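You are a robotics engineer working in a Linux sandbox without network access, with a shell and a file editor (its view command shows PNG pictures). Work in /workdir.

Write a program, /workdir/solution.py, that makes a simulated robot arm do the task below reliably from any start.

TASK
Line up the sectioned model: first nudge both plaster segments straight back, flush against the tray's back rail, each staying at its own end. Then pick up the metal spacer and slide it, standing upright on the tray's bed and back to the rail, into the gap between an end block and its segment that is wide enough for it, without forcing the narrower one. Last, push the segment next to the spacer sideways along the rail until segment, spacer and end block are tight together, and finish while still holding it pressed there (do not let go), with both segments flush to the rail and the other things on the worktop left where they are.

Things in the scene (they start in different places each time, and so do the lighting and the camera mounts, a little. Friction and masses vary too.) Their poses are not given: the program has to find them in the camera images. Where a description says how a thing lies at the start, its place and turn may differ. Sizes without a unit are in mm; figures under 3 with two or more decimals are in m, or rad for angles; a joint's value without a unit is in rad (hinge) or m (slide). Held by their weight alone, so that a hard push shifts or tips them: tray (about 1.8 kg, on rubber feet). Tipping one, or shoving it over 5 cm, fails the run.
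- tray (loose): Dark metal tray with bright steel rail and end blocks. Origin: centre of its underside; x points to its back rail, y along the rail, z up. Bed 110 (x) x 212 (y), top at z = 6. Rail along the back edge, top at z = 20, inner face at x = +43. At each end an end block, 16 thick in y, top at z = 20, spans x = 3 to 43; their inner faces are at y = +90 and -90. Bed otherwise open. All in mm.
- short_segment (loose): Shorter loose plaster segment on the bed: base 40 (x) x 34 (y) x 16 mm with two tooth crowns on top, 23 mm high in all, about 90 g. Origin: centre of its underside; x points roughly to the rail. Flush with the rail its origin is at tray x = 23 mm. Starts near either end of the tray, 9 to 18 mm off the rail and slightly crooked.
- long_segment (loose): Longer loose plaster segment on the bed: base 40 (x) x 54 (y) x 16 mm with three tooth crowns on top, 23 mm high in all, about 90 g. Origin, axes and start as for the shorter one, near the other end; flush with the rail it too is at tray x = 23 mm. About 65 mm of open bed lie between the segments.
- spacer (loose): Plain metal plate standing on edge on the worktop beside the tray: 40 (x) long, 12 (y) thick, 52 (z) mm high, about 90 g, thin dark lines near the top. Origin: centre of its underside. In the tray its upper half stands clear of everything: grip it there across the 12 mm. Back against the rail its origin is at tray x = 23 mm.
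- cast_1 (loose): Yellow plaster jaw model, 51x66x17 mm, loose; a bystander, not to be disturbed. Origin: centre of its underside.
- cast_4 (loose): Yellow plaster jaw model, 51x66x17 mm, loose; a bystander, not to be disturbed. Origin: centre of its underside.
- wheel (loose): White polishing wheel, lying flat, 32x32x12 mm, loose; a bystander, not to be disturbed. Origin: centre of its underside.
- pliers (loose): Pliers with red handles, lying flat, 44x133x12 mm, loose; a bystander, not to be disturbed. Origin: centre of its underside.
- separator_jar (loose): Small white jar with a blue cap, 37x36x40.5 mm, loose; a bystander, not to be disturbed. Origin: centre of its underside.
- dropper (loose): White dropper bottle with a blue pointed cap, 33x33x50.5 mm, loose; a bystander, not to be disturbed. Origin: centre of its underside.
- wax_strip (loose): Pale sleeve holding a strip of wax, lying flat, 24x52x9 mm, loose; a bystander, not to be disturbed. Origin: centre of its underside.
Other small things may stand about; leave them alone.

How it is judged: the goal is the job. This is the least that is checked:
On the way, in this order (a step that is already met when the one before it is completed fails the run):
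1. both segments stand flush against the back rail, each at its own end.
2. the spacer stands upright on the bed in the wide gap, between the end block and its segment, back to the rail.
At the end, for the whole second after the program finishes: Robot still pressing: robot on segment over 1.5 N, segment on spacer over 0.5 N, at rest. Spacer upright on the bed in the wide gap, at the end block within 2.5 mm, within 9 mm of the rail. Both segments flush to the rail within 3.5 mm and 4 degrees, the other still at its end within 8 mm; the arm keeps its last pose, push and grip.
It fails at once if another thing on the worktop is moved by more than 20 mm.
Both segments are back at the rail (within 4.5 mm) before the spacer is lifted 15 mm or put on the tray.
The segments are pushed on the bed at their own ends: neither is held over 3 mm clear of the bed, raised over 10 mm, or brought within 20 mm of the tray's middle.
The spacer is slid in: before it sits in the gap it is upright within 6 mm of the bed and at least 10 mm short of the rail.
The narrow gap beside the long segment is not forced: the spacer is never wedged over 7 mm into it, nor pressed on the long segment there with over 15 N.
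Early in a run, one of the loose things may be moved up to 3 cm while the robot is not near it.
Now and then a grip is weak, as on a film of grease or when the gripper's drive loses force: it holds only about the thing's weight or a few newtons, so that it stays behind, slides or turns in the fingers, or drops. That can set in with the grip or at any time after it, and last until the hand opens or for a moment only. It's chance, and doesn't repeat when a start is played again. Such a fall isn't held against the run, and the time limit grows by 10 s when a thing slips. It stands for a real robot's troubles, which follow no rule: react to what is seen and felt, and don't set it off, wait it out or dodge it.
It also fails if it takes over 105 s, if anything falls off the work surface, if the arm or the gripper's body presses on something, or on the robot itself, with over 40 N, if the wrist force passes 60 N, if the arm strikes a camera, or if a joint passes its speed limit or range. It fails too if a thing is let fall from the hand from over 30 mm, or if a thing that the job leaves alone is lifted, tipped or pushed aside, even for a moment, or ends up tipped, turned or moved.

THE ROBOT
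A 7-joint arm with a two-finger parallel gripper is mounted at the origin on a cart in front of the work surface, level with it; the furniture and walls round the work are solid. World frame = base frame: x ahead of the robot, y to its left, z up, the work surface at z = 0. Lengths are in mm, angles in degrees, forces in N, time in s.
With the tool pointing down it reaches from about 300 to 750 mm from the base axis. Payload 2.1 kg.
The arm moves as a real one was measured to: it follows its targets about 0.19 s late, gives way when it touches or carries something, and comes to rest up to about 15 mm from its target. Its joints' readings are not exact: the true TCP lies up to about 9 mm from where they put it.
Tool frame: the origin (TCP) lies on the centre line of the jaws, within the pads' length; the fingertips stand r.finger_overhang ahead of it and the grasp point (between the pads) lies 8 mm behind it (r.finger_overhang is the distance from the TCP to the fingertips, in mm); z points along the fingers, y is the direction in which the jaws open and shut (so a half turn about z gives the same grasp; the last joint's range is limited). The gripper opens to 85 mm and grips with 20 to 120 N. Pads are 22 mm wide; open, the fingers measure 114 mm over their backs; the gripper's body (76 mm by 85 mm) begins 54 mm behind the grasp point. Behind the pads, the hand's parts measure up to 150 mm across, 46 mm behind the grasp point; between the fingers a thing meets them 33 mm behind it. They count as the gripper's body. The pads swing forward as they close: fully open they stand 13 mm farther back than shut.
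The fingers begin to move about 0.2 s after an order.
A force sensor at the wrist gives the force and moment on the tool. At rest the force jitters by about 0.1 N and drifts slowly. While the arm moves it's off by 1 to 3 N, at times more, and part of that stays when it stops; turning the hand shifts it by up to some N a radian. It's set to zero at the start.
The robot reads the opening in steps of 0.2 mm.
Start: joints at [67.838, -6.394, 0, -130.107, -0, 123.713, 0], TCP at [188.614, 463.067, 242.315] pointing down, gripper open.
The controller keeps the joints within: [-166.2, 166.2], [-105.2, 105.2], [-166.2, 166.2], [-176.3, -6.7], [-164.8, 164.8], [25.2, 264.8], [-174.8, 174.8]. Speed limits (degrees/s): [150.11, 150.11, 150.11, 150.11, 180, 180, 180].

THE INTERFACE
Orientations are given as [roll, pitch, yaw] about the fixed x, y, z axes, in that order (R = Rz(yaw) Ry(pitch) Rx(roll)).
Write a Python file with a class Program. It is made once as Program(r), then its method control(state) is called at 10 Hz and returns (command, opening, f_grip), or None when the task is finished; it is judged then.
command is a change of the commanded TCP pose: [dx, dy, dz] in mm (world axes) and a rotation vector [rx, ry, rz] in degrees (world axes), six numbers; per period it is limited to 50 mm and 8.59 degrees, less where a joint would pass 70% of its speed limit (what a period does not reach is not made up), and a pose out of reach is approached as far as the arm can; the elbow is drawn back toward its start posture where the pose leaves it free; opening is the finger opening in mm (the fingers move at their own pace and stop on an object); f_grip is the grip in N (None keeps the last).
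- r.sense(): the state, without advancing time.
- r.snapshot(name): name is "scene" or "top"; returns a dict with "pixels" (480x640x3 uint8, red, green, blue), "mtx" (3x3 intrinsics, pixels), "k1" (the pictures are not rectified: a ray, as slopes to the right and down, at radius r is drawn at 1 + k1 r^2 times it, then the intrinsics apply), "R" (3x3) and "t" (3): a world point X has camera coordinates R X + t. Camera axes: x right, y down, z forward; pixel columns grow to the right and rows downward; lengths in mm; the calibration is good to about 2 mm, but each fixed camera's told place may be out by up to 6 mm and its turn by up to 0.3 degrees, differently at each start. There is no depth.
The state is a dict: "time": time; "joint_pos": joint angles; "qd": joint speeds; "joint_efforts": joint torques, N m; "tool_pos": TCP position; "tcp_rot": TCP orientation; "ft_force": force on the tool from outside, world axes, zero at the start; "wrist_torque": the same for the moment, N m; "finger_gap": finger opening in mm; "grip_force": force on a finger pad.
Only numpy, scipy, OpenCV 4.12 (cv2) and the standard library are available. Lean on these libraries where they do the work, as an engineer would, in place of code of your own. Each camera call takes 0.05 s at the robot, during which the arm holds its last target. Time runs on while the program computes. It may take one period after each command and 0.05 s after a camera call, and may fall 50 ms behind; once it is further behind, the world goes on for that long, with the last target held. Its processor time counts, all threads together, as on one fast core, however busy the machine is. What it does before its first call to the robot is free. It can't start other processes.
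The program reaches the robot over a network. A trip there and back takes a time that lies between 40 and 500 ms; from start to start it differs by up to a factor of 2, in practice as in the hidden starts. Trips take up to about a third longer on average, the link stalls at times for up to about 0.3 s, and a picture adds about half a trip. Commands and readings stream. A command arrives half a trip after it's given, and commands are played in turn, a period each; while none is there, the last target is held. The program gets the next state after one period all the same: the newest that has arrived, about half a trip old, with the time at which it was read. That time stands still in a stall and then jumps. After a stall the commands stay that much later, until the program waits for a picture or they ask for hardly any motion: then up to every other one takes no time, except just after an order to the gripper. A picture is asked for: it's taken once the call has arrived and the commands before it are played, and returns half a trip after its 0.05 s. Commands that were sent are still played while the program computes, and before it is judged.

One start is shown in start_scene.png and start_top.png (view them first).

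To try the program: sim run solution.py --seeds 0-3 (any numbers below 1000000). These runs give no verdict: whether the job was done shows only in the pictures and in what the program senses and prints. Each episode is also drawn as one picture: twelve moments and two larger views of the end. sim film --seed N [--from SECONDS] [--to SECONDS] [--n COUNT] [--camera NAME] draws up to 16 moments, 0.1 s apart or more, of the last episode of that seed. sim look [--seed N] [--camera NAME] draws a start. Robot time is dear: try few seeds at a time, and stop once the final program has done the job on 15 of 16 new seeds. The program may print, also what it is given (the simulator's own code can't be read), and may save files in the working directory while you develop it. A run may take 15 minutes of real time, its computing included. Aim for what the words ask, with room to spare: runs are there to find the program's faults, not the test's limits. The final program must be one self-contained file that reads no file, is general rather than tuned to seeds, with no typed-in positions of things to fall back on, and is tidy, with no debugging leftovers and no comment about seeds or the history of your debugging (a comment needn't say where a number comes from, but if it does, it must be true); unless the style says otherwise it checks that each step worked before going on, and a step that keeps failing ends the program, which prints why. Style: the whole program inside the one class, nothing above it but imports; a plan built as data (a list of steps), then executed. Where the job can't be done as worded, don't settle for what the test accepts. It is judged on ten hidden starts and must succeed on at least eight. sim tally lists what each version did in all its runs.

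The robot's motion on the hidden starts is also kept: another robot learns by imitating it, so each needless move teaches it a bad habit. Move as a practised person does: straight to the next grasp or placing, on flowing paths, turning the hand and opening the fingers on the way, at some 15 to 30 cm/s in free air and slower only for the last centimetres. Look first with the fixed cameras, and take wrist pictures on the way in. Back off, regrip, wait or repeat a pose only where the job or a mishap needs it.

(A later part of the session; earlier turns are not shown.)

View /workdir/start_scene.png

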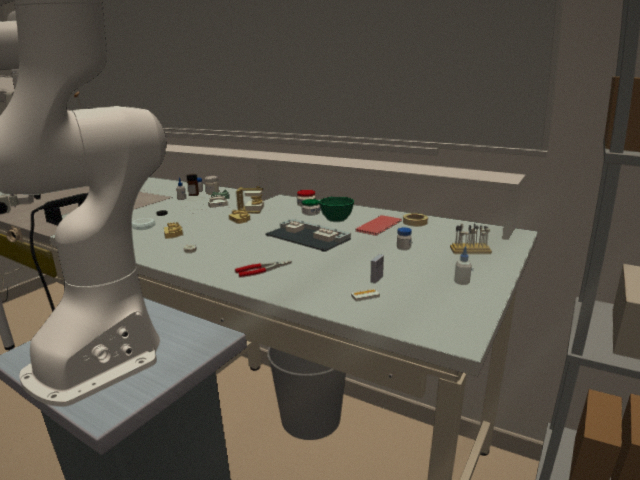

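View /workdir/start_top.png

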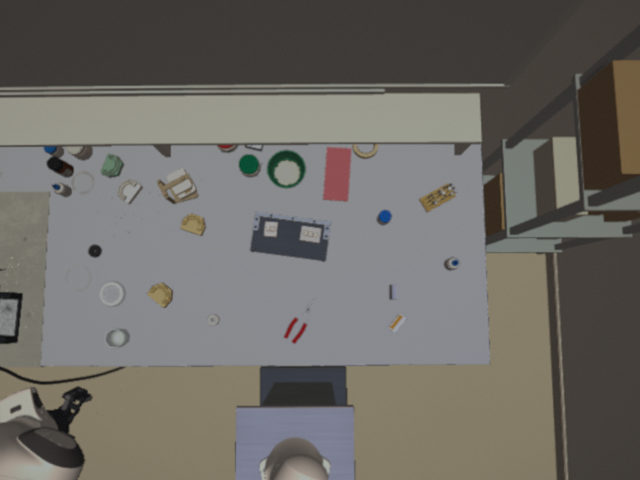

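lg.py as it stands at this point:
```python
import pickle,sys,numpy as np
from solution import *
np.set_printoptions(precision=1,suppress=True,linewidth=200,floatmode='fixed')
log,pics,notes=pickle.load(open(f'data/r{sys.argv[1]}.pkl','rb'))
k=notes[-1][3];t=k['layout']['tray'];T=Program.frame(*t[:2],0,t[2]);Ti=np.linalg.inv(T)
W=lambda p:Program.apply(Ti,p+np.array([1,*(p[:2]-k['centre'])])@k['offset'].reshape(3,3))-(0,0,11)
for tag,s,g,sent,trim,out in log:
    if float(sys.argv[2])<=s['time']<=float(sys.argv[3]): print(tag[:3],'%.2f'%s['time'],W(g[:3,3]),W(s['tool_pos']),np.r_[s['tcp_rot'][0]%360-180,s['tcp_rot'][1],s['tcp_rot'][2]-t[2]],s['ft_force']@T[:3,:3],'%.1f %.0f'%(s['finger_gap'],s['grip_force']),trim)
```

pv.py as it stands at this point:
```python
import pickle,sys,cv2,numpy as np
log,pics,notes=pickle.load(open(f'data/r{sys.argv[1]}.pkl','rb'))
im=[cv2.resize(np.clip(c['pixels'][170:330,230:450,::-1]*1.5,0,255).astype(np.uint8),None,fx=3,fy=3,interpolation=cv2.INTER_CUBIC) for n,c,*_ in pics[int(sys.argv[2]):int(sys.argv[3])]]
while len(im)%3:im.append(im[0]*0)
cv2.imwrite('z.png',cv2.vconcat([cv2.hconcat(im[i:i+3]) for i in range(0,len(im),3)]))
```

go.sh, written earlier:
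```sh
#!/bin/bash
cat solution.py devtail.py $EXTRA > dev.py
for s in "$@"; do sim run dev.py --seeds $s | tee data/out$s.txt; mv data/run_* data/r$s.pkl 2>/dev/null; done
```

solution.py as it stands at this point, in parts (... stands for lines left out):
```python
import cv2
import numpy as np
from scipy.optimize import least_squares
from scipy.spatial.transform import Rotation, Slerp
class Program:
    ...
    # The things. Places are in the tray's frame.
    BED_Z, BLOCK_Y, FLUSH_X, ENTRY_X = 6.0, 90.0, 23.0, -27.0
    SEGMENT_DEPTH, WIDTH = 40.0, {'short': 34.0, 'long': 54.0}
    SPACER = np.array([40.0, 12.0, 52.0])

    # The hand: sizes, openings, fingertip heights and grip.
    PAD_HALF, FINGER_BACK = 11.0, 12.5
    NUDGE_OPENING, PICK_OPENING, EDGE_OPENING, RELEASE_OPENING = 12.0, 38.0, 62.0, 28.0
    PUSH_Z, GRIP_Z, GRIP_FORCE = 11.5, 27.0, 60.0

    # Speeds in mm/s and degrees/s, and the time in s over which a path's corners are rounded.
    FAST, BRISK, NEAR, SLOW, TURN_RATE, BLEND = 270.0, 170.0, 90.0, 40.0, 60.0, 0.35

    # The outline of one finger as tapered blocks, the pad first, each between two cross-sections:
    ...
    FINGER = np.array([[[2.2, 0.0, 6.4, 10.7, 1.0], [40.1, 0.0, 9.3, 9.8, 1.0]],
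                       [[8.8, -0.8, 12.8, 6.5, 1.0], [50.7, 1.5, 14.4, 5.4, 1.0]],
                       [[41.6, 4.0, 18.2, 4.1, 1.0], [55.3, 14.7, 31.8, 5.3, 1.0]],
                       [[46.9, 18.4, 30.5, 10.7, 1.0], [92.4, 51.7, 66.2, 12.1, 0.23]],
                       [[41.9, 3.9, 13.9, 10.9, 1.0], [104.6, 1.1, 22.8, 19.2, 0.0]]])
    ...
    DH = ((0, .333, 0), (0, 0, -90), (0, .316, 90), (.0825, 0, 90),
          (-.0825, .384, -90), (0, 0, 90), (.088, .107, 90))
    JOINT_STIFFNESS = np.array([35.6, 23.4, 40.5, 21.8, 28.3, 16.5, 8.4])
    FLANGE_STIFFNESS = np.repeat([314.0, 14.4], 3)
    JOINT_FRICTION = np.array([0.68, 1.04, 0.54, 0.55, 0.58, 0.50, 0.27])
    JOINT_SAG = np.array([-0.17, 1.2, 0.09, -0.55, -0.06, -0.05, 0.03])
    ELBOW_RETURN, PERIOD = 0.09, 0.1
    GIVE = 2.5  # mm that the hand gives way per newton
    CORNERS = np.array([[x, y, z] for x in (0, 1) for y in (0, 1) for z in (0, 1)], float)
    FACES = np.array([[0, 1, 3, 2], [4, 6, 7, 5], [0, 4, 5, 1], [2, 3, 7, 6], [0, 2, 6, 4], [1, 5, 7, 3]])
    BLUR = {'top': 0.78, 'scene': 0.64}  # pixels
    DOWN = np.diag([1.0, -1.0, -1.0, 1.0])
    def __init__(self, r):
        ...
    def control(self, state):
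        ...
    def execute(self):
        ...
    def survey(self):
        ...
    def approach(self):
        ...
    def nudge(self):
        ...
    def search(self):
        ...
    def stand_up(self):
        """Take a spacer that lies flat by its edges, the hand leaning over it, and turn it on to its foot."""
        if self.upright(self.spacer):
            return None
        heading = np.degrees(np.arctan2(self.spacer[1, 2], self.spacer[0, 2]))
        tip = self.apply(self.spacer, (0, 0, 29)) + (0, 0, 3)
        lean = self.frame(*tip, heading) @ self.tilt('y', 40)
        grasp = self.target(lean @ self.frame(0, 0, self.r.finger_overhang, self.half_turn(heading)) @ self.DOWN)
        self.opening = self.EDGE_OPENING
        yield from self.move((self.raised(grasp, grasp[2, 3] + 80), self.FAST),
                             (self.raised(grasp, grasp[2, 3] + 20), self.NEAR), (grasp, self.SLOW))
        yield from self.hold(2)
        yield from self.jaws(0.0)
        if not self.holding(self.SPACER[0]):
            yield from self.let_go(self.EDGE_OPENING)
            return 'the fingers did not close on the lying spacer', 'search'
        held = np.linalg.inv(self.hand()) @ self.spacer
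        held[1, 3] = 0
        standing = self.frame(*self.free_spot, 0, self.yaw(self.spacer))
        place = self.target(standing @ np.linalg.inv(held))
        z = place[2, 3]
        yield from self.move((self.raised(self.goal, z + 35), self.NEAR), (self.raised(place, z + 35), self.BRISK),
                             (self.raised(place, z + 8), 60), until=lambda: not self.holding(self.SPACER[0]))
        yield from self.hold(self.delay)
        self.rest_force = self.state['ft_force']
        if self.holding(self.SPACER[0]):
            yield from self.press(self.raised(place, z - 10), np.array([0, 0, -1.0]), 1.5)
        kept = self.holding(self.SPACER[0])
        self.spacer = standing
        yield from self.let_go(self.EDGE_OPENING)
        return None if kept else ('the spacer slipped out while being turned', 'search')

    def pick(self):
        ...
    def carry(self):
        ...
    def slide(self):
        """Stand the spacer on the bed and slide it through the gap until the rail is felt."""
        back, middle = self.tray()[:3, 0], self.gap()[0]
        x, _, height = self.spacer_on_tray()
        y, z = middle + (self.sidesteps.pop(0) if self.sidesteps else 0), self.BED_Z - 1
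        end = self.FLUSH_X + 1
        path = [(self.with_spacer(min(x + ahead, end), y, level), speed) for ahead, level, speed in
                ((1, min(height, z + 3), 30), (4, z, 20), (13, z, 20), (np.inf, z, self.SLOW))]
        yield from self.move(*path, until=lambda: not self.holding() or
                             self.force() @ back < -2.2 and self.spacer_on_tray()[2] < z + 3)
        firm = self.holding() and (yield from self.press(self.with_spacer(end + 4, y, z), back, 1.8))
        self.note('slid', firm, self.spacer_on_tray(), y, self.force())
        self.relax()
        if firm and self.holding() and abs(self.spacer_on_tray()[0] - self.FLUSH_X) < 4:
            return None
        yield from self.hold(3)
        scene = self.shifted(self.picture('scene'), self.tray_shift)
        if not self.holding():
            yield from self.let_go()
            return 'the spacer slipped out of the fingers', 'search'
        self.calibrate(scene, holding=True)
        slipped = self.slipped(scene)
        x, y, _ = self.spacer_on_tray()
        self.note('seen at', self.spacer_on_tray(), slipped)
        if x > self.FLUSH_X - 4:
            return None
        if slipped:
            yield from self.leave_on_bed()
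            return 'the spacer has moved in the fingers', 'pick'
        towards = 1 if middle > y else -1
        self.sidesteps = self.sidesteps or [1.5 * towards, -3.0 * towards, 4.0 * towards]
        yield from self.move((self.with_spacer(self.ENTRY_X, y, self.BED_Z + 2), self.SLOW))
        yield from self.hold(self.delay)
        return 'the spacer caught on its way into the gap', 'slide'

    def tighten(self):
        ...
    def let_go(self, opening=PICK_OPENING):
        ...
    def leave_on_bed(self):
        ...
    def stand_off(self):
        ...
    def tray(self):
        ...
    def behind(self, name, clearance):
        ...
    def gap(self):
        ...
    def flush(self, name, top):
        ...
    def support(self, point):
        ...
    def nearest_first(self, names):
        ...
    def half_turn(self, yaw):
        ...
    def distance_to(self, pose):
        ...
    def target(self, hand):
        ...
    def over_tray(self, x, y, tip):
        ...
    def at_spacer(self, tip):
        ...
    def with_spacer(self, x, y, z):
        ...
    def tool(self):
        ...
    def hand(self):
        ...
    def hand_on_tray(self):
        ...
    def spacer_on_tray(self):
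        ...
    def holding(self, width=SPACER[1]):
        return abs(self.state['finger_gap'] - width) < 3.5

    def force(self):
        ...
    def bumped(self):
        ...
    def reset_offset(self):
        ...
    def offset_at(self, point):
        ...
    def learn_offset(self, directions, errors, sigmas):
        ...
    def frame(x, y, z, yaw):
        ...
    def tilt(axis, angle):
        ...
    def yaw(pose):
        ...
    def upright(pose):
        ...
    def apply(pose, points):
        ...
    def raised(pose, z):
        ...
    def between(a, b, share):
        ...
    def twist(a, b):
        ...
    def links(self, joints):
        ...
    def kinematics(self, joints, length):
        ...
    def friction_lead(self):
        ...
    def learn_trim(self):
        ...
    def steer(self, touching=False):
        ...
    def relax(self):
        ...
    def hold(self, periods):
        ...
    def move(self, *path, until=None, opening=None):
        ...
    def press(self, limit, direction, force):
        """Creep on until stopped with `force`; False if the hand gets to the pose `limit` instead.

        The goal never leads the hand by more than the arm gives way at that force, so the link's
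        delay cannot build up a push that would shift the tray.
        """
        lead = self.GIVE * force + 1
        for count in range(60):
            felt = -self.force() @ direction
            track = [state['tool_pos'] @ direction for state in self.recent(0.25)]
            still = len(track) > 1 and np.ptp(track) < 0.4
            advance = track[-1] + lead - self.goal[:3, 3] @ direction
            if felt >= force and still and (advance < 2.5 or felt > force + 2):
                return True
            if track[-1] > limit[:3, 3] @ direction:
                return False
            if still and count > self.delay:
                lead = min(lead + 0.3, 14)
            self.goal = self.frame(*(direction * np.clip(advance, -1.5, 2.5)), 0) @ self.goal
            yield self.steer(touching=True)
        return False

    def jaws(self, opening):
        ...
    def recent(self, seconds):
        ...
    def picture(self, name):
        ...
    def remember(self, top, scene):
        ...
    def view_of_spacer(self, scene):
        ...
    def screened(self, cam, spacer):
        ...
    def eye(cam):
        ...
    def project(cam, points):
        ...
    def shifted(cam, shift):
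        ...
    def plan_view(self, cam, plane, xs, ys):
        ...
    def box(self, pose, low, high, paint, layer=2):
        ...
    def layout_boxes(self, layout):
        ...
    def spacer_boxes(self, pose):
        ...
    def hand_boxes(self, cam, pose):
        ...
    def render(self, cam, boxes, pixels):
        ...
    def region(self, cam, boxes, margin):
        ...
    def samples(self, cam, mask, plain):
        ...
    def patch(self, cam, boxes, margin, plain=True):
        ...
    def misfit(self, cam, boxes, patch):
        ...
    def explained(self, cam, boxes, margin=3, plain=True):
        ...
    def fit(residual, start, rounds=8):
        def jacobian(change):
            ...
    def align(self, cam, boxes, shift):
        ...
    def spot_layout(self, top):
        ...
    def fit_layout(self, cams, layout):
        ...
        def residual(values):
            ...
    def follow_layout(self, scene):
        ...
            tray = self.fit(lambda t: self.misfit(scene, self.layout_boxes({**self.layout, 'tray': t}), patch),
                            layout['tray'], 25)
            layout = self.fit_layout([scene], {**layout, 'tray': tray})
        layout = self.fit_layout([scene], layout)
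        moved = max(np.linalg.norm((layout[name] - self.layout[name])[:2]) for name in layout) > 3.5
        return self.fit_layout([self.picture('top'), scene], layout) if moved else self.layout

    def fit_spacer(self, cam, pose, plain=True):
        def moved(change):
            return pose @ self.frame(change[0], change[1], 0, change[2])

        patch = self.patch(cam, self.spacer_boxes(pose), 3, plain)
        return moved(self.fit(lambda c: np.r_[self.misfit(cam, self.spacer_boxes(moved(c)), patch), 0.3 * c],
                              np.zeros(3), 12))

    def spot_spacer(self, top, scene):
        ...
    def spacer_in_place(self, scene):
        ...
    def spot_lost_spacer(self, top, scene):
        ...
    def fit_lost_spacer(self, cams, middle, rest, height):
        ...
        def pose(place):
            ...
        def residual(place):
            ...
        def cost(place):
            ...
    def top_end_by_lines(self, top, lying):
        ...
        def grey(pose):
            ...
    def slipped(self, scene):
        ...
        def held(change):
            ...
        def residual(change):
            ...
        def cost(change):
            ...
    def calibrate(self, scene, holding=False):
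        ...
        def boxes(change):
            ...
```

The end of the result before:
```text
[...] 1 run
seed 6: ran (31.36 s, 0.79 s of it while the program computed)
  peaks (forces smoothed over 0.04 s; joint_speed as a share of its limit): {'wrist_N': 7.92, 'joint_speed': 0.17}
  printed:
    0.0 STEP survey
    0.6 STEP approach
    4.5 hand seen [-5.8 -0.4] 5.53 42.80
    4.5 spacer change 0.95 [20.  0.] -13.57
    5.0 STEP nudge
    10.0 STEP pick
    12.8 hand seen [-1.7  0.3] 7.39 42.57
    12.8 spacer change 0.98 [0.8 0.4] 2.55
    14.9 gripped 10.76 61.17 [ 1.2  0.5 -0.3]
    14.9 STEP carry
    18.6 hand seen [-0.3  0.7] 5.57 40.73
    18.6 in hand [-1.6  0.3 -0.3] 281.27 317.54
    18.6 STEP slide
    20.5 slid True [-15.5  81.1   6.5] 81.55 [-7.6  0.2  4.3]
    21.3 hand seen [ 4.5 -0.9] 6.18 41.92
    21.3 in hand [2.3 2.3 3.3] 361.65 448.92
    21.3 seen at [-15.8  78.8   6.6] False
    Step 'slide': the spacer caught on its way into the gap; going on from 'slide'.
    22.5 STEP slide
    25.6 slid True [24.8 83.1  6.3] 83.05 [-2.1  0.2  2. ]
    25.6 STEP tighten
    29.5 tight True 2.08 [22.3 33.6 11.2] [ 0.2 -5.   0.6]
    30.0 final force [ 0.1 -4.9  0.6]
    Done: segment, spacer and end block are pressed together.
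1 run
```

```bash
cd /workdir; sim film --seed 3 --from 15 --to 39 --n 16 --camera scene; python3 lg.py 3 20.5 38 | awk 'NR%4==0' | cut -c1-140; python3 - <<'E'
import pickle,numpy as np
np.set_printoptions(precision=0,suppress=True)
log,_,_=pickle.load(open('/workdir/data/r3.pkl','rb'))
for l in log[::8]:
    if 20<l[1]['time']<39:print('%.1f'%l[1]['time'],l[1]['joint_pos'],l[1]['qd'])
E
```

```text
picture: /workdir/pics/part_0_3.png
sta 21.19 [-156.7  -38.3  140.9] [-229.4    4.9  164.0] [-0.3 -0.8  0.3] [ 0.0 -0.0 -0.4] 38.1 0 [ 0.3  0.0 -0.9]
sta 21.59 [-67.2 -91.4 112.5] [-198.1  -17.1  164.2] [-3.6  3.9  8.1] [-2.1  0.0  1.6] 62.1 0 [ 0.3  0.0 -0.9]
sta 21.99 [   5.5 -134.7   82.6] [-110.9  -67.1  134.4] [-5.4 19.0 22.8] [-0.4  0.9 -1.4] 62.1 0 [ 0.3  0.0 -0.9]
sta 22.39 [  11.4 -138.2   47.1] [ -24.5 -121.2  100.7] [-2.4 34.3 40.2] [-0.1  0.6 -0.6] 62.1 0 [ 0.3  0.0 -0.9]
sta 22.79 [  11.4 -138.2   20.2] [  11.2 -138.8   53.6] [-0.8 38.8 45.1] [ 0.7  0.2 -0.5] 62.1 0 [ 0.3  0.0 -0.9]
sta 23.19 [  11.4 -138.2    8.1] [  12.5 -139.8   28.3] [-1.0 40.0 46.1] [ 0.4  0.1 -0.1] 62.1 0 [ 0.1  0.3 -0.9]
sta 23.59 [  11.4 -138.2    7.5] [  13.0 -140.5   11.1] [-1.2 40.3 46.1] [ 0.1 -0.1 -0.6] 62.1 0 [ 0.1  0.3 -0.9]
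sta 23.99 [  11.4 -138.2    7.5] [  12.9 -139.0    7.0] [-1.4 40.1 45.4] [-0.0 -0.1 -0.2] 62.1 0 [ 0.1  0.3 -0.9]
sta 24.38 [  11.4 -138.2    9.0] [  13.4 -137.0    7.5] [-1.1 39.7 45.2] [ 0.4  0.1 -0.1] 37.3 60 [ 0.1  0.3 -0.9]
sta 24.79 [  11.4 -138.2   36.7] [  12.8 -136.8    7.8] [-0.6 39.5 45.4] [-0.1 -0.1 -0.6] 37.3 60 [ 0.1  0.3 -0.9]
sta 25.18 [   7.2 -147.3   62.3] [  14.5 -136.0   17.4] [-0.1 39.5 46.3] [ 1.1 -0.1 -1.4] 37.3 60 [ 0.1  0.3 -0.9]
sta 25.59 [  -6.7 -178.3   63.2] [  16.6 -137.4   52.9] [-0.2 38.5 46.3] [ 0.1  0.4 -0.4] 37.3 60 [ 0.1  0.3 -0.9]
sta 25.99 [ -21.0 -210.0   63.2] [  13.1 -170.3   58.5] [-0.2 19.3 46.1] [ 0.4  0.1 -2.1] 37.3 60 [ 0.1  0.3 -0.9]
sta 26.39 [ -35.2 -241.7   63.3] [ -11.9 -201.6   61.1] [ 0.7 -4.9 45.5] [ 2.1 -0.6 -1.5] 37.3 60 [ 0.1  0.3 -0.9]
sta 26.79 [ -42.4 -257.6   51.2] [ -33.1 -231.3   58.9] [  1.2 -28.4  44.8] [ 1.1 -0.2 -1.3] 37.3 60 [ 0.1  0.3 -0.9]
sta 27.18 [ -42.4 -257.6   36.4] [ -52.7 -259.1   54.4] [  1.3 -47.7  44.3] [-1.4 -1.5 -1.8] 37.3 60 [ 0.6  0.1 -0.8]
sta 27.59 [ -42.4 -257.6   36.3] [ -45.2 -255.3   37.0] [  1.5 -50.1  44.9] [ 0.6 -0.1 -1.8] 37.3 60 [ 0.6  0.1 -0.8]
sta 27.99 [ -42.4 -257.6   31.8] [ -43.4 -254.6   36.6] [  1.4 -50.3  45.1] [ 0.0 -0.3 -1.0] 37.3 60 [ 0.6  0.1 -0.8]
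sta 28.39 [ -42.4 -257.6   32.1] [ -43.1 -254.6   36.8] [  1.4 -50.5  45.1] [ 0.1 -0.3 -0.4] 37.3 60 [ 0.6  0.1 -0.8]
sta 28.78 [ -42.4 -257.6   31.0] [ -42.8 -254.0   35.7] [  1.4 -50.8  45.0] [ 0.1  0.1 -0.7] 37.3 60 [ 0.6  0.1 -0.8]
sta 29.18 [ -42.4 -257.6   28.3] [ -42.9 -253.8   33.0] [  1.5 -50.8  44.9] [ 0.0 -0.2 -1.0] 37.3 60 [ 0.6  0.1 -0.8]
sta 29.58 [ -42.4 -257.6   27.0] [ -42.5 -254.1   31.7] [  1.4 -50.9  44.8] [ 0.0  0.1 -1.1] 37.3 60 [ 0.6  0.1 -0.8]
sta 29.99 [ -42.4 -257.6   26.7] [ -41.8 -253.8   31.4] [  1.3 -51.0  44.8] [-0.0 -0.1 -0.5] 37.3 60 [ 0.6  0.1 -0.8]
sta 30.38 [ -42.4 -257.6   24.5] [ -41.5 -253.7   29.2] [  1.3 -51.1  44.8] [-0.0 -0.3 -0.9] 37.3 60 [ 0.6  0.1 -0.8]
sta 30.80 [ -42.4 -257.6   20.9] [ -41.8 -253.9   25.7] [  1.4 -51.1  44.6] [-0.2  0.2 -1.4] 37.3 60 [ 0.6  0.1 -0.8]
sta 31.17 [ -42.4 -257.6   21.5] [ -41.1 -253.9   26.2] [  1.3 -51.2  44.6] [-0.1 -0.2 -0.6] 37.3 60 [ 0.6  0.1 -0.8]
sta 31.59 [ -42.4 -257.6   20.1] [ -40.6 -253.6   24.8] [  1.3 -51.3  44.6] [ 0.3  0.0 -0.9] 37.3 60 [ 0.6  0.1 -0.8]
sta 31.98 [ -42.4 -257.6   17.8] [ -40.5 -254.2   22.5] [  1.2 -51.2  44.5] [ 0.1 -0.2 -1.0] 37.3 60 [ 0.6  0.1 -0.8]
sta 32.39 [ -42.4 -257.6   17.1] [ -40.0 -254.3   22.2] [  1.2 -51.3  44.5] [-0.4 -0.2  0.8] 37.3 60 [ 0.6  0.1 -0.8]
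sta 32.79 [ -42.4 -257.6   17.4] [ -39.7 -254.5   22.8] [  1.1 -51.4  44.5] [-0.1  0.1 -0.7] 37.3 60 [ 0.6  0.1 -0.8]
sta 33.19 [ -42.4 -257.6   16.4] [ -39.7 -254.5   22.3] [  1.1 -51.4  44.6] [-0.1 -0.1 -0.9] 37.3 60 [ 0.6  0.1 -0.8]
sta 33.59 [ -39.6 -254.6   22.1] [ -39.6 -254.5   22.2] [  1.1 -51.4  44.6] [-0.1 -0.1  0.8] 37.3 60 [ 0.6  0.1 -0.8]
sta 33.98 [ -39.6 -254.6   22.1] [ -37.9 -253.0   24.4] [  1.0 -51.8  44.7] [-0.1 -0.2  0.2] 51.8 0 [ 0.6  0.1 -0.8]
sta 34.39 [ -39.6 -254.6   42.3] [ -36.9 -252.2   25.3] [  0.9 -52.0  44.8] [-0.0 -0.2  0.1] 62.1 0 [ 0.6  0.1 -0.8]
sta 34.78 [ -39.6 -254.6   74.6] [ -37.2 -253.9   29.0] [  1.0 -51.5  44.6] [-0.2 -0.2 -0.6] 62.1 0 [ 0.6  0.1 -0.8]
pic 35.19 [ -39.4 -254.4   79.1] [ -34.9 -255.7   62.9] [  0.6 -51.3  44.9] [-0.7 -0.3 -0.4] 62.1 0 [ 0.6  0.1 -0.8]
pic 35.59 [ -38.3 -253.2   77.7] [ -36.4 -254.5   81.6] [  0.9 -50.8  44.1] [ 0.2 -0.0  0.4] 60.7 0 [ 0.6  0.1 -0.8]
pic 35.99 [ -37.1 -251.9   76.2] [ -35.6 -258.2   75.6] [  8.2 -44.6  26.6] [ 0.0 -0.3  1.0] 38.1 0 [ 0.6  0.1 -0.8]
pic 36.38 [ -35.9 -250.6   74.6] [ -33.1 -249.5   78.1] [ 12.4 -32.0   5.7] [ 0.2  0.2 -0.2] 38.1 0 [ 0.6  0.1 -0.8]
pic 36.79 [ -34.8 -249.4   73.2] [ -35.2 -247.8   73.2] [ 10.7 -17.4 -13.3] [-0.4 -0.4 -0.2] 38.1 0 [ 0.6  0.1 -0.8]
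pic 37.17 [ -34.5 -249.2   72.9] [ -35.1 -242.6   75.9] [  5.4  -5.8 -31.7] [ 0.6 -0.1 -0.0] 38.1 0 [ 0.6  0.1 -0.8]
21.2 [  -4.  -31.    5. -164.    3.  134.   -4.] [-0. -0. -0.  0. -0. -0. -1.]
22.0 [  -6.    6.    5. -130.  -16.  120.  -18.] [  0.  65.   0.  69. -31. -36. -26.]
22.8 [ -0.  43.  -1. -89. -29. 102. -35.] [ 5. 12. -6.  7.  0. -0.  0.]
23.6 [  3.  48.  -5. -87. -28. 105. -35.] [ 3.  3. -4.  1.  3.  3.  0.]
24.4 [  5.  48.  -7. -87. -25. 106. -36.] [ 1.  0. -2. -0.  3. -0. -2.]
25.2 [  6.  48.  -9. -87. -24. 106. -38.] [ 2. -7. -2. -1.  2. -5. -3.]
26.0 [  -1.   32.   -9. -104.  -14.  124.  -49.] [-37. -33.   8. -48.  37.  59. -44.]
26.8 [ -41.   23.   11. -122.   41.  143. -112.] [-52.   7.  23.   1.  66. -27. -82.]
27.6 [ -57.   33.   17. -117.   58.  129. -137.] [ 0.  4.  1.  2.  0.  0. -1.]
28.4 [ -58.   34.   18. -117.   58.  129. -137.] [ 0.  2.  0.  1. -0. -0. -1.]
29.2 [ -58.   34.   18. -117.   58.  130. -137.] [-2.  0.  2.  0.  0.  0. -0.]
30.0 [ -59.   35.   19. -117.   58.  130. -137.] [ 0.  0.  0.  0. -0.  1.  0.]
30.8 [ -59.   36.   20. -116.   58.  131. -138.] [ 0.  1.  0.  0. -0. -0. -0.]
31.6 [ -60.   36.   20. -116.   58.  131. -138.] [-1.  0.  0.  0.  0.  0. -0.]
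32.4 [ -60.   36.   21. -116.   58.  131. -138.] [-0. -0.  0.  0. -0.  0.  0.]
33.2 [ -60.   37.   21. -116.   58.  132. -138.] [-0. -0.  0. -0. -0.  0. -0.]
34.0 [ -61.   37.   22. -116.   57.  132. -138.] [-2. -0.  2.  0.  0.  0. -0.]
34.8 [ -61.   36.   22. -116.   57.  132. -137.] [-0. -6. -0. -1. -2.  0.  5.]
35.6 [ -61.   29.   22. -119.   57.  129. -132.] [-0. -3.  0. -4.  3.  6.  8.]
36.4 [ -49.   20.   20. -128.   56.  152.  -93.] [ 28. -10. -14.  -9. -30.  29.  90.]
37.2 [ -20.   19.   -4. -125.   12.  149.   -6.] [ 28.   6. -24.  20. -38. -34.  88.]
```

View /workdir/pics/part_0_3.png

```bash
cd /workdir; python3 pv.py 3 5 15; python3 lg.py 3 43 47.2 | cut -c1-140
```

View /workdir/z.png

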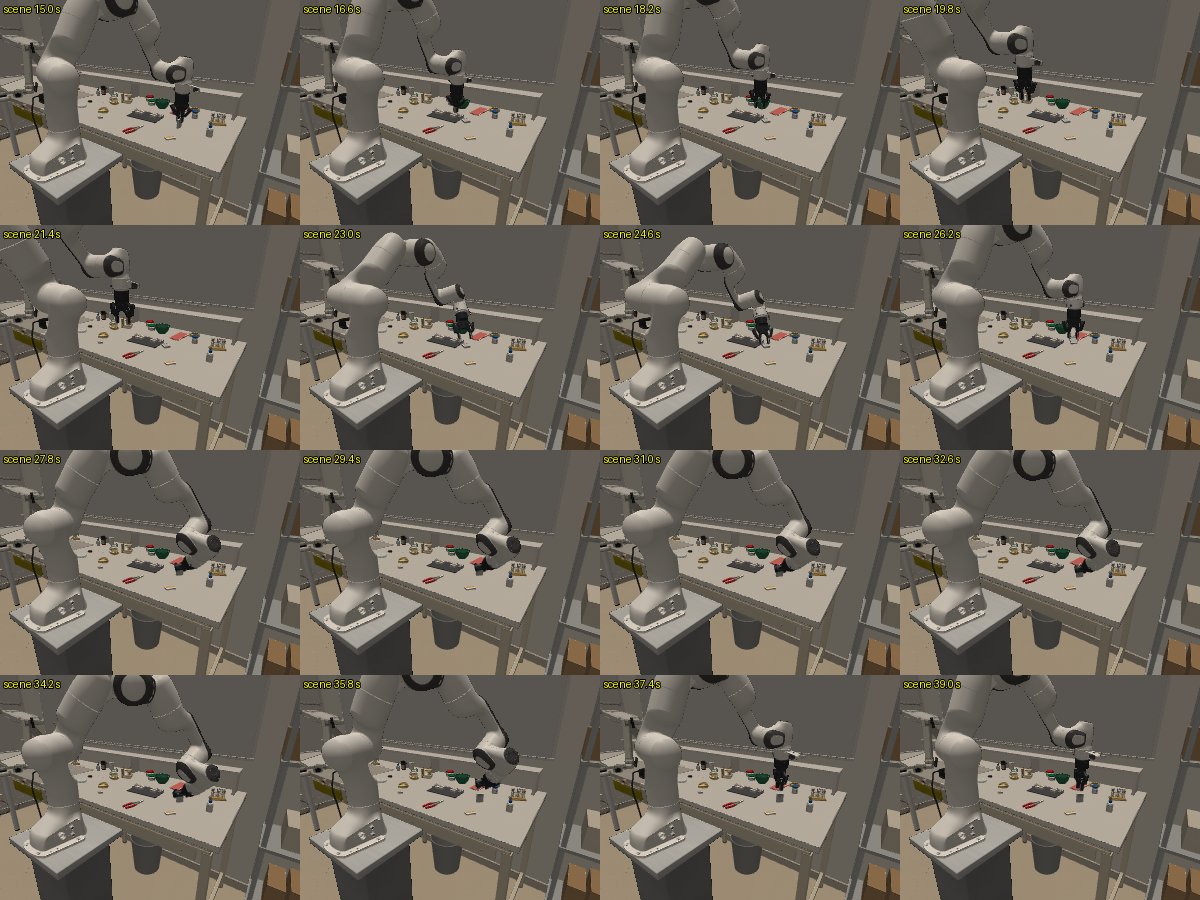

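```text
sli 43.07 [-25.6 -78.9  40.2] [-25.9 -78.5  41.9] [ 0.2 -0.0 -0.1] [ 0.0 -0.3 -1.0] 11.6 22 [ 0.5 -0.5 -0.8]
sli 43.16 [-25.0 -79.3  38.6] [-25.9 -78.5  41.9] [ 0.2 -0.0 -0.1] [ 0.1 -0.2 -0.8] 11.6 22 [ 0.5 -0.5 -0.8]
sli 43.26 [-24.1 -79.8  36.5] [-25.9 -78.5  41.9] [ 0.3 -0.0 -0.1] [ 0.1 -0.0 -1.0] 11.6 22 [ 0.5 -0.5 -0.8]
sli 43.37 [-22.8 -80.0  35.0] [-25.9 -78.5  41.9] [ 0.2 -0.0 -0.1] [-0.0 -0.2 -0.9] 11.6 22 [ 0.5 -0.5 -0.8]
sli 43.47 [-21.2 -80.0  34.1] [-25.7 -78.2  41.4] [ 0.3 -0.1 -0.1] [-0.1 -0.2 -0.6] 11.6 22 [ 0.5 -0.5 -0.8]
sli 43.56 [-19.4 -80.0  33.7] [-25.8 -78.5  40.3] [ 0.2 -0.1 -0.1] [ 0.2 -0.1 -0.8] 11.6 22 [ 0.6 -0.6 -0.8]
sli 43.67 [-17.4 -80.0  33.6] [-25.7 -79.6  38.6] [ 0.0 -0.0 -0.1] [ 0.4 -0.8 -0.9] 11.6 22 [ 0.6 -0.5 -0.8]
sli 43.76 [-15.3 -80.0  33.6] [-25.2 -80.1  36.9] [-0.1  0.0 -0.1] [-0.2 -0.3 -0.5] 11.6 22 [ 0.7 -0.5 -0.8]
sli 43.86 [-12.7 -80.0  33.6] [-24.4 -80.0  35.1] [-0.1  0.1 -0.0] [-0.1 -0.1 -1.0] 11.6 22 [ 0.7 -0.5 -0.7]
sli 43.97 [ -9.6 -80.0  33.6] [-22.7 -80.0  34.1] [-0.1  0.1 -0.0] [ 0.2 -0.8 -0.5] 11.6 22 [ 0.8 -0.5 -0.7]
sli 44.06 [ -5.9 -80.0  33.6] [-20.8 -80.1  34.1] [-0.1 -0.0 -0.0] [-0.4  0.2 -0.1] 11.6 22 [ 0.8 -0.5 -0.7]
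sli 44.16 [ -1.9 -80.0  33.6] [-18.7 -80.2  34.1] [-0.1 -0.2 -0.0] [-0.1 -0.1 -0.0] 11.6 22 [ 0.8 -0.5 -0.7]
sli 44.26 [  2.1 -80.0  33.7] [-16.6 -80.1  34.1] [-0.1 -0.2 -0.1] [-0.2 -0.2 -0.3] 11.6 22 [ 0.8 -0.5 -0.8]
sli 44.37 [  6.1 -80.0  33.7] [-14.2 -80.1  34.1] [-0.1 -0.2 -0.1] [ 0.1  0.1 -0.5] 11.6 22 [ 0.8 -0.5 -0.8]
sli 44.46 [ 10.1 -80.0  33.7] [-11.8 -80.0  34.1] [-0.1 -0.2 -0.1] [-0.2 -0.2 -0.1] 11.6 22 [ 0.8 -0.5 -0.8]
sli 44.56 [ 14.1 -80.0  33.7] [ -8.7 -79.9  34.1] [-0.1 -0.2 -0.1] [-0.3 -0.1 -0.7] 11.6 22 [ 0.8 -0.5 -0.9]
sli 44.67 [ 18.1 -80.0  33.7] [ -4.9 -79.8  34.2] [-0.1 -0.2 -0.1] [-0.1 -0.5 -0.8] 11.6 22 [ 0.8 -0.5 -0.9]
sli 44.74 [ 21.3 -80.0  33.7] [ -2.0 -79.8  34.1] [-0.1 -0.2 -0.1] [-0.3 -0.5 -0.2] 11.6 22 [ 0.8 -0.5 -1.0]
sli 44.86 [ 23.4 -80.0  33.7] [  2.6 -79.7  34.2] [-0.1 -0.2 -0.1] [ 0.3 -0.2 -0.4] 11.6 22 [ 0.8 -0.5 -1.0]
sli 44.97 [ 24.6 -80.0  33.7] [  6.9 -79.8  34.2] [-0.1 -0.2 -0.0] [-0.5 -0.6 -0.8] 11.6 22 [ 0.8 -0.5 -1.0]
sli 45.06 [ 24.7 -80.0  33.7] [ 10.6 -79.8  34.2] [-0.1 -0.2 -0.0] [ 0.2 -0.0 -0.7] 11.6 22 [ 0.8 -0.5 -1.0]
sli 45.17 [ 23.2 -80.0  33.7] [ 14.9 -79.8  34.2] [-0.1 -0.2 -0.0] [ 0.2 -0.0 -0.7] 11.6 22 [ 0.8 -0.5 -1.0]
sli 45.27 [ 24.1 -80.0  33.7] [ 18.6 -79.9  34.2] [-0.1 -0.2  0.0] [ 0.4 -0.2 -0.2] 11.6 22 [ 0.8 -0.5 -1.0]
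sli 45.36 [ 26.6 -80.0  33.7] [ 21.5 -79.9  34.2] [-0.1 -0.2  0.0] [0.4 0.1 0.0] 11.6 22 [ 0.8 -0.5 -1.0]
sli 45.47 [ 29.1 -79.9  33.7] [ 24.0 -80.0  34.1] [-0.1 -0.3 -0.0] [-0.1 -0.2  0.7] 11.6 22 [ 0.8 -0.5 -1.0]
sli 45.57 [ 30.1 -79.9  33.7] [ 24.6 -80.0  34.2] [-0.1 -0.2 -0.0] [-0.8 -0.3 -0.2] 11.6 22 [ 0.8 -0.5 -1.0]
sli 45.66 [ 30.1 -79.9  33.7] [ 24.6 -80.0  34.2] [-0.1 -0.2 -0.0] [-0.5 -0.1  0.2] 11.6 22 [ 0.8 -0.5 -1.0]
sli 45.76 [ 30.1 -79.9  33.7] [ 24.6 -80.0  34.2] [-0.1 -0.2 -0.0] [-0.7 -0.1  0.4] 11.6 22 [ 0.8 -0.5 -1.0]
sli 45.87 [ 30.5 -79.9  33.7] [ 24.7 -80.0  34.2] [-0.0 -0.1 -0.1] [-1.3 -0.1  0.6] 11.6 22 [ 0.8 -0.5 -1.0]
sli 45.96 [ 31.7 -79.9  33.7] [ 25.6 -80.1  34.4] [-0.0  0.0 -0.1] [-1.4  0.0  0.7] 11.6 22 [ 0.8 -0.5 -1.0]
sli 46.07 [ 33.3 -79.9  33.7] [ 27.2 -80.1  34.6] [-0.1  0.0 -0.1] [-1.4  0.1  0.9] 11.6 22 [ 0.8 -0.5 -1.0]
sli 46.17 [ 34.4 -79.9  33.7] [ 28.3 -80.1  34.6] [-0.1 -0.0 -0.1] [-1.2 -0.1  0.6] 11.6 22 [ 0.8 -0.5 -1.0]
sli 46.26 [ 34.7 -79.9  33.7] [ 28.6 -80.1  34.6] [-0.1 -0.0 -0.1] [-1.4 -0.1  0.8] 11.6 22 [ 0.8 -0.5 -1.0]
sli 46.37 [ 28.9 -80.1  34.6] [ 28.9 -80.1  34.6] [-0.1  0.0 -0.2] [-1.2  0.1  0.9] 11.6 22 [ 0.8 -0.5 -1.0]
sli 46.46 [ 28.9 -80.1  34.6] [ 29.5 -80.1  34.7] [-0.1  0.0 -0.2] [-1.2 -0.2  0.9] 11.6 22 [ 0.8 -0.5 -1.0]
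sli 46.54 [ 28.9 -80.1  34.6] [ 30.3 -80.1  34.7] [-0.1  0.0 -0.2] [-1.3 -0.3  0.3] 11.6 22 [ 0.8 -0.5 -1.0]
tig 46.67 [ 30.4 -80.2  34.6] [ 31.9 -80.1  34.8] [-0.1  0.0 -0.2] [-1.1 -0.1  0.4] 11.6 22 [ 0.8 -0.5 -1.0]
```

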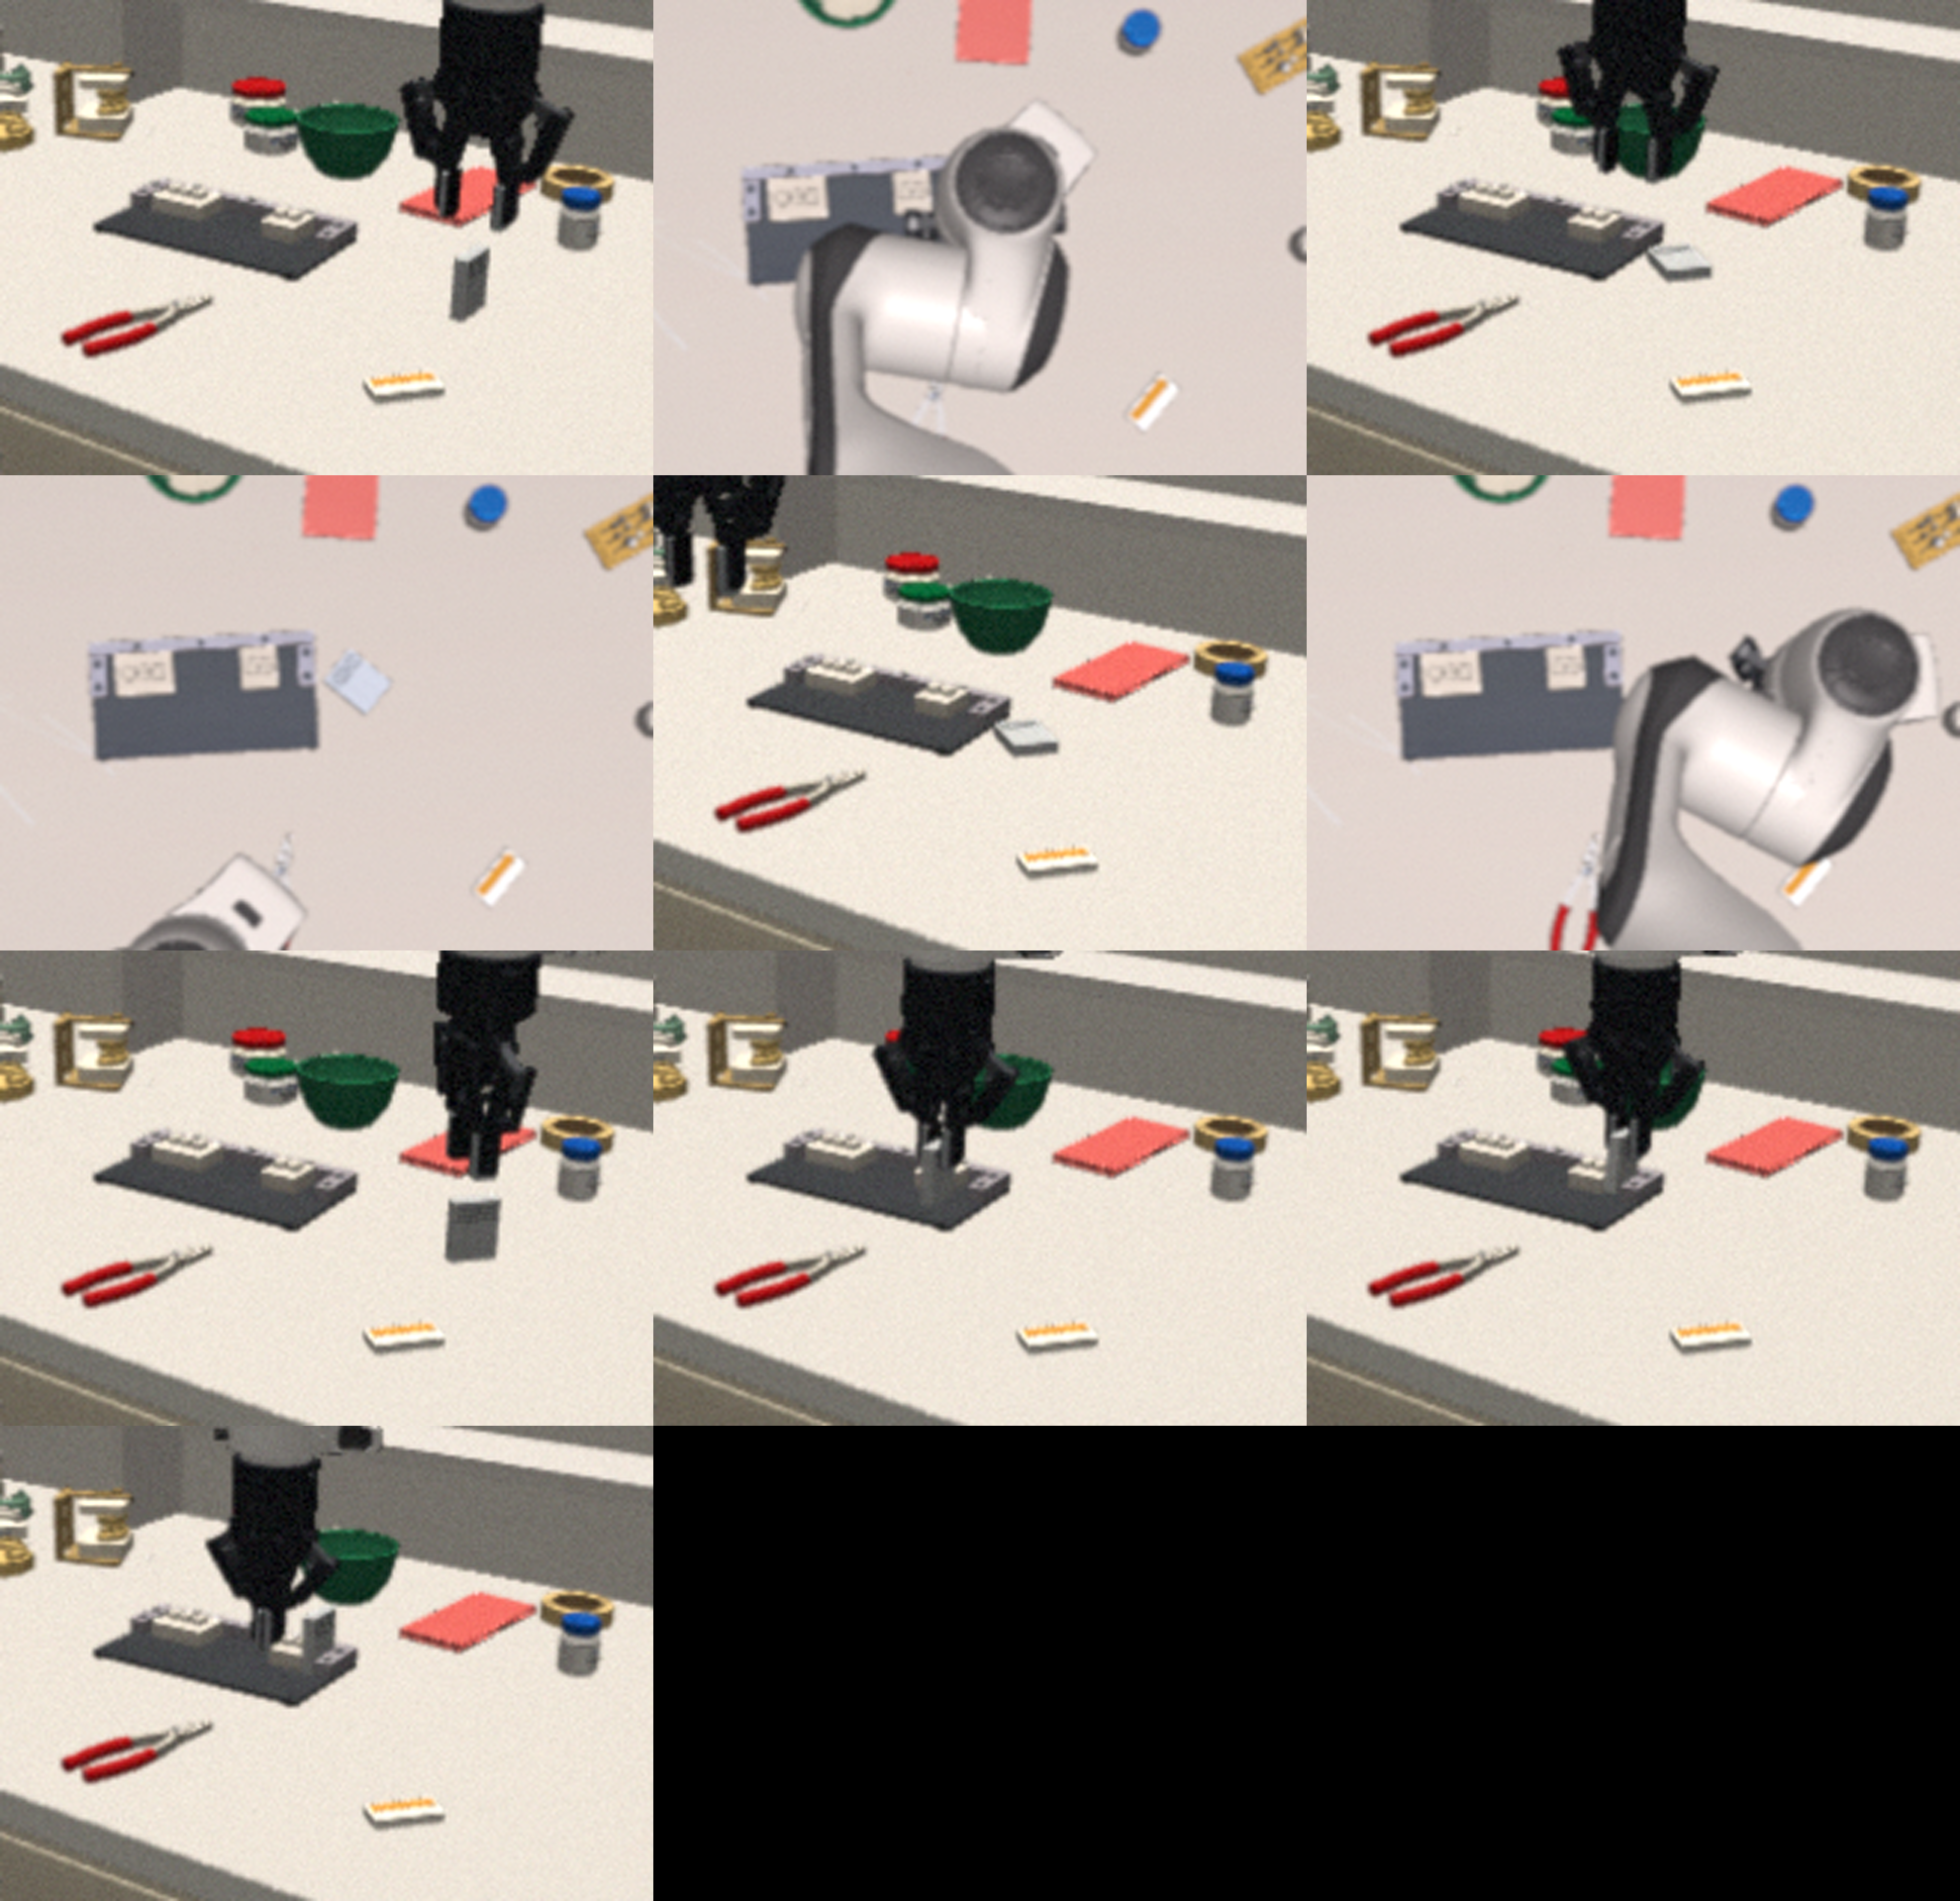

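```bash
cd /workdir; export OMP_NUM_THREADS=1 OPENBLAS_NUM_THREADS=1
python3 lg.py 4 22.4 25 | cut -c1-140 | awk 'NR%2==0'
python3 - <<'E'
s=open('solution.py').read()
def r(a,b):
    global s
    assert a in s,a
    s=s.replace(a,b)
r("np.clip(advance, -1.5, 2.5)","np.clip(advance, -2 if felt > force + 1 else 0, 2.5)")
r("""(self.raised(place, z + 8), 60), until=lambda: not self.holding(self.SPACER[0]))
        yield from self.hold(self.delay)
        self.rest_force = self.state['ft_force']
        if self.holding(self.SPACER[0]):
            yield from self.press(self.raised(place, z - 10), np.array([0, 0, -1.0]), 1.5)
""","""(self.raised(place, z + 10), 60), (self.raised(place, z - 6), 25),
                             until=lambda: not self.holding(self.SPACER[0]))
        yield from self.hold(self.delay)
""")
r("abs(self.state['finger_gap'] - width) < 3.5","abs(self.state['finger_gap'] - width) < 4.5")
r("(np.inf, z, self.SLOW))]","(np.inf, z, 32))]")
r("12.0, 38.0, 62.0, 28.0","12.0, 38.0, 56.0, 28.0")
r("""(self.raised(grasp, grasp[2, 3] + 20), self.NEAR), (grasp, self.SLOW))""","""(self.raised(grasp, grasp[2, 3] + 20), self.NEAR), (grasp, self.SLOW), until=self.bumped)""")
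r("""        slipped = self.slipped(scene)
""","""        self.follow_tray(scene)
        slipped = self.slipped(scene)
""")
r("""    def fit_spacer(self""","""    def follow_tray(self, scene):
        \"\"\"Measure the tray again, past the spacer in the hand, in case a push has shifted it.\"\"\"
        held = self.region(scene, self.spacer_boxes(self.hand() @ self.held), 5)
        tray = self.fit_layout([{**scene, 'hidden': scene['hidden'] | held}], self.layout)['tray']
        self.note('tray now', tray - self.layout['tray'])
        if np.abs(tray - self.layout['tray']).max() > 1.2:
            self.layout['tray'] = tray

    def fit_spacer(self""")
open('solution.py','w').write(s)
E
sed 's/8, 4, 22/16, 4, 22/' f_drop.py > f_drop2.py
cat > f_tilt.py <<'E'
    def at_spacer(s, tip):
        p = super().at_spacer(tip)
        return p @ s.tilt('y', 20) if tip < 70 and not getattr(s, '_done', 0) else p
    def carry(s):
        if not getattr(s, '_done', 0): s.held = s.frame(0, 0, 38, 0) @ s.DOWN
        s._done = 1
        return (yield from super().carry())
E
F='grep -v -e picture -e offset -e layout -e nudged -e explained'
EXTRA=f_drop2.py ./go.sh 9 | $F; EXTRA=f_tilt.py ./go.sh 7 | $F
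```

```text
car 22.60 [ -19.2 -291.9   34.1] [ -18.3 -292.7   27.1] [-0.1 -0.1 28.4] [-0.3  0.5 -1.0] 11.6 19 [ 0.1  0.1 -0.5]
car 22.80 [ -19.3 -289.6   51.0] [ -18.4 -292.7   27.0] [-0.1 -0.1 28.4] [-0.3  0.3 -0.1] 12.0 4 [ 0.1  0.1 -0.5]
car 22.99 [ -20.6 -268.1   61.6] [ -18.3 -292.7   28.3] [-0.1 -0.1 28.4] [-0.3  0.3 -0.6] 12.0 4 [ 0.1  0.1 -0.5]
car 23.20 [ -23.2 -227.0   62.0] [ -17.7 -292.4   39.3] [-0.1 -0.2 28.4] [-0.5  0.8 -0.9] 12.0 3 [ 0.1  0.1 -0.5]
car 23.40 [ -25.8 -183.3   61.1] [ -17.1 -282.8   55.5] [-0.0 -0.3 27.4] [ 0.0 -0.7 -1.4] 9.9 65 [ 0.1  0.1 -0.5]
car 23.59 [ -28.5 -139.8   60.2] [ -18.5 -254.2   62.6] [ 0.1 -0.3 22.4] [-0.4 -0.7 -1.4] 9.9 65 [ 0.1  0.1 -0.5]
car 23.80 [ -29.7 -105.9   56.6] [ -21.3 -205.0   61.0] [ 0.2 -0.1 15.9] [ 0.9 -0.9  0.1] 9.9 65 [ 0.1  0.1 -0.5]
car 24.00 [-28.3 -88.4  48.7] [ -24.9 -158.4   58.9] [ 0.2 -0.0  9.5] [ 0.0  0.6 -1.5] 9.9 65 [ 0.1  0.1 -0.5]
car 24.20 [-27.0 -81.4  43.2] [ -28.0 -118.0   57.3] [ 0.2 -0.0  3.2] [ 0.5  1.4 -1.6] 9.9 65 [ 0.1  0.1 -0.5]
car 24.40 [-26.8 -80.3  42.3] [-29.2 -89.7  52.6] [ 0.2 -0.0  0.6] [-0.1  1.1 -1.5] 9.9 65 [ 0.1  0.1 -0.5]
car 24.59 [-26.8 -80.3  42.3] [-28.8 -78.9  46.8] [ 0.2 -0.1  0.0] [-0.0  1.2 -0.5] 9.9 65 [ 0.1  0.1 -0.5]
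seed 9: ran (54.58 s, 1.46 s of it while the program computed)
  peaks (forces smoothed over 0.04 s; joint_speed as a share of its limit): {'wrist_N': 6.37, 'joint_speed': 0.67}
  printed:
    0.0 STEP survey
    0.6 STEP approach
    4.4 hand seen [-3.3  2.1] 9.00 50.33
    4.4 spacer change 0.98 [19.6  8.2] 1.65
    4.8 STEP nudge
    9.6 STEP pick
    11.9 hand seen [-1.   0.8] 9.32 53.15
    11.9 spacer change 0.98 [0.9 0.4] 2.01
    14.1 gripped 10.76 61.35 [ 1.4  0.3 -0.3]
    14.1 STEP carry
    Step 'carry': the spacer slipped out of the fingers; going on from 'search'.
    17.4 STEP search
    18.1 lost candidate [533.6  42.   17. ] 0.00 52.00 256916.06 0.31
    18.1 lost candidate [573.5  68.9   8.5] 6.00 12.00 810715.09 0.97
    18.1 ends [71.48888397216797, 153.49630737304688]
    20.4 lost candidate [574.1  64.9  10.7] 0.00 52.00 737383.46 0.41
    20.4 lost candidate [571.5  67.5   8.6] 6.00 12.00 2082246.53 0.97
    20.4 ends [127.91850280761719, 109.2518539428711]
    20.4 found [575.4  41.8  12. ] [-14.9  98.9  -0. ]
    20.4 STEP stand up
    30.4 STEP pick
    33.5 hand seen [0.4 0.2] 9.92 50.80
    33.5 spacer change 0.98 [9.7 2.2] 0.93
    33.5 lost candidate [ 547.7 -197.9    9.5] 0.00 52.00 1497648.77 0.99
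    33.5 lost candidate [ 589.8 -177.4  -47.4] 0.00 12.00 746752.95 0.50
    33.5 lost candidate [572.5  34.5  33.7] 6.00 52.00 -91366.70 -0.85
    33.5 lost candidate [632.7  72.4 -77.5] 6.00 12.00 -42487.56 -0.37
    Step 'pick': a segment is not flush with the rail; going on from 'approach'.
    33.5 STEP approach
    36.1 hand seen [-1.9  0.8] 9.21 52.73
    36.1 spacer change 0.93 [0.6 0.2] -0.18
    36.1 STEP nudge
    38.0 STEP pick
    40.7 hand seen [-0.3 -0.1] 9.90 49.65
    40.7 spacer change 0.93 [0.7 0.3] -0.12
    42.9 gripped 10.76 61.40 [ 0.9 -0.7 -0.3]
    42.9 STEP carry
    45.8 hand seen [0.1 0.3] 7.51 53.67
    45.8 in hand [-1.2 -0.3 -0.5] 291.71 311.23
    45.8 STEP slide
    49.0 slid True [23.9 79.6  6.2] 79.81 [-2.5 -0.7  2.3]
    49.0 STEP tighten
    52.8 tight True -0.36 [22.6 31.1 10.5] [-0.5 -5.1  0.1]
    53.2 final force [-0.6 -5.1  0.1]
    Done: segment, spacer and end block are pressed together.
1 run
seed 7: ran (34.21 s, 1.02 s of it while the program computed)
  peaks (forces smoothed over 0.04 s; joint_speed as a share of its limit): {'wrist_N': 4.84, 'joint_speed': 0.51}
  printed:
    0.0 STEP survey
    0.8 STEP approach
    4.4 hand seen [-5.5 -1.2] 8.50 43.27
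    4.4 spacer change 0.98 [-13.9  -7.3] -0.70
    4.9 STEP nudge
    10.3 STEP pick
    13.7 hand seen [-3.7  1.9] 10.10 48.15
    13.7 spacer change 0.98 [0.1 0.3] -0.70
    15.9 gripped 10.76 61.89 [0.8 0.9 0.5]
    15.9 STEP carry
    19.1 hand seen [-0.8  0.1] 8.43 46.04
    19.1 in hand [-20.8  -6.   21.5] 339.37 951.42
    Step 'carry': the spacer has moved in the fingers; going on from 'pick'.
    21.9 STEP pick
    23.8 hand seen [-0.9  0.1] 7.61 48.10
    23.8 spacer change 0.98 [ 2.5 -1.9] 2.83
    25.9 gripped 10.76 61.88 [ 1.1 -0.4  0.3]
    25.9 STEP carry
    25.9 STEP slide
    28.5 slid True [ 19.5 -82.4   6.1] -82.47 [-2.2  0.2  1.3]
    28.5 STEP tighten
    32.3 tight True 1.28 [ 23.3 -32.8  12.5] [-0.2  4.7 -0.2]
    32.8 final force [-0.2  4.6 -0. ]
    Done: segment, spacer and end block are pressed together.
1 run
```

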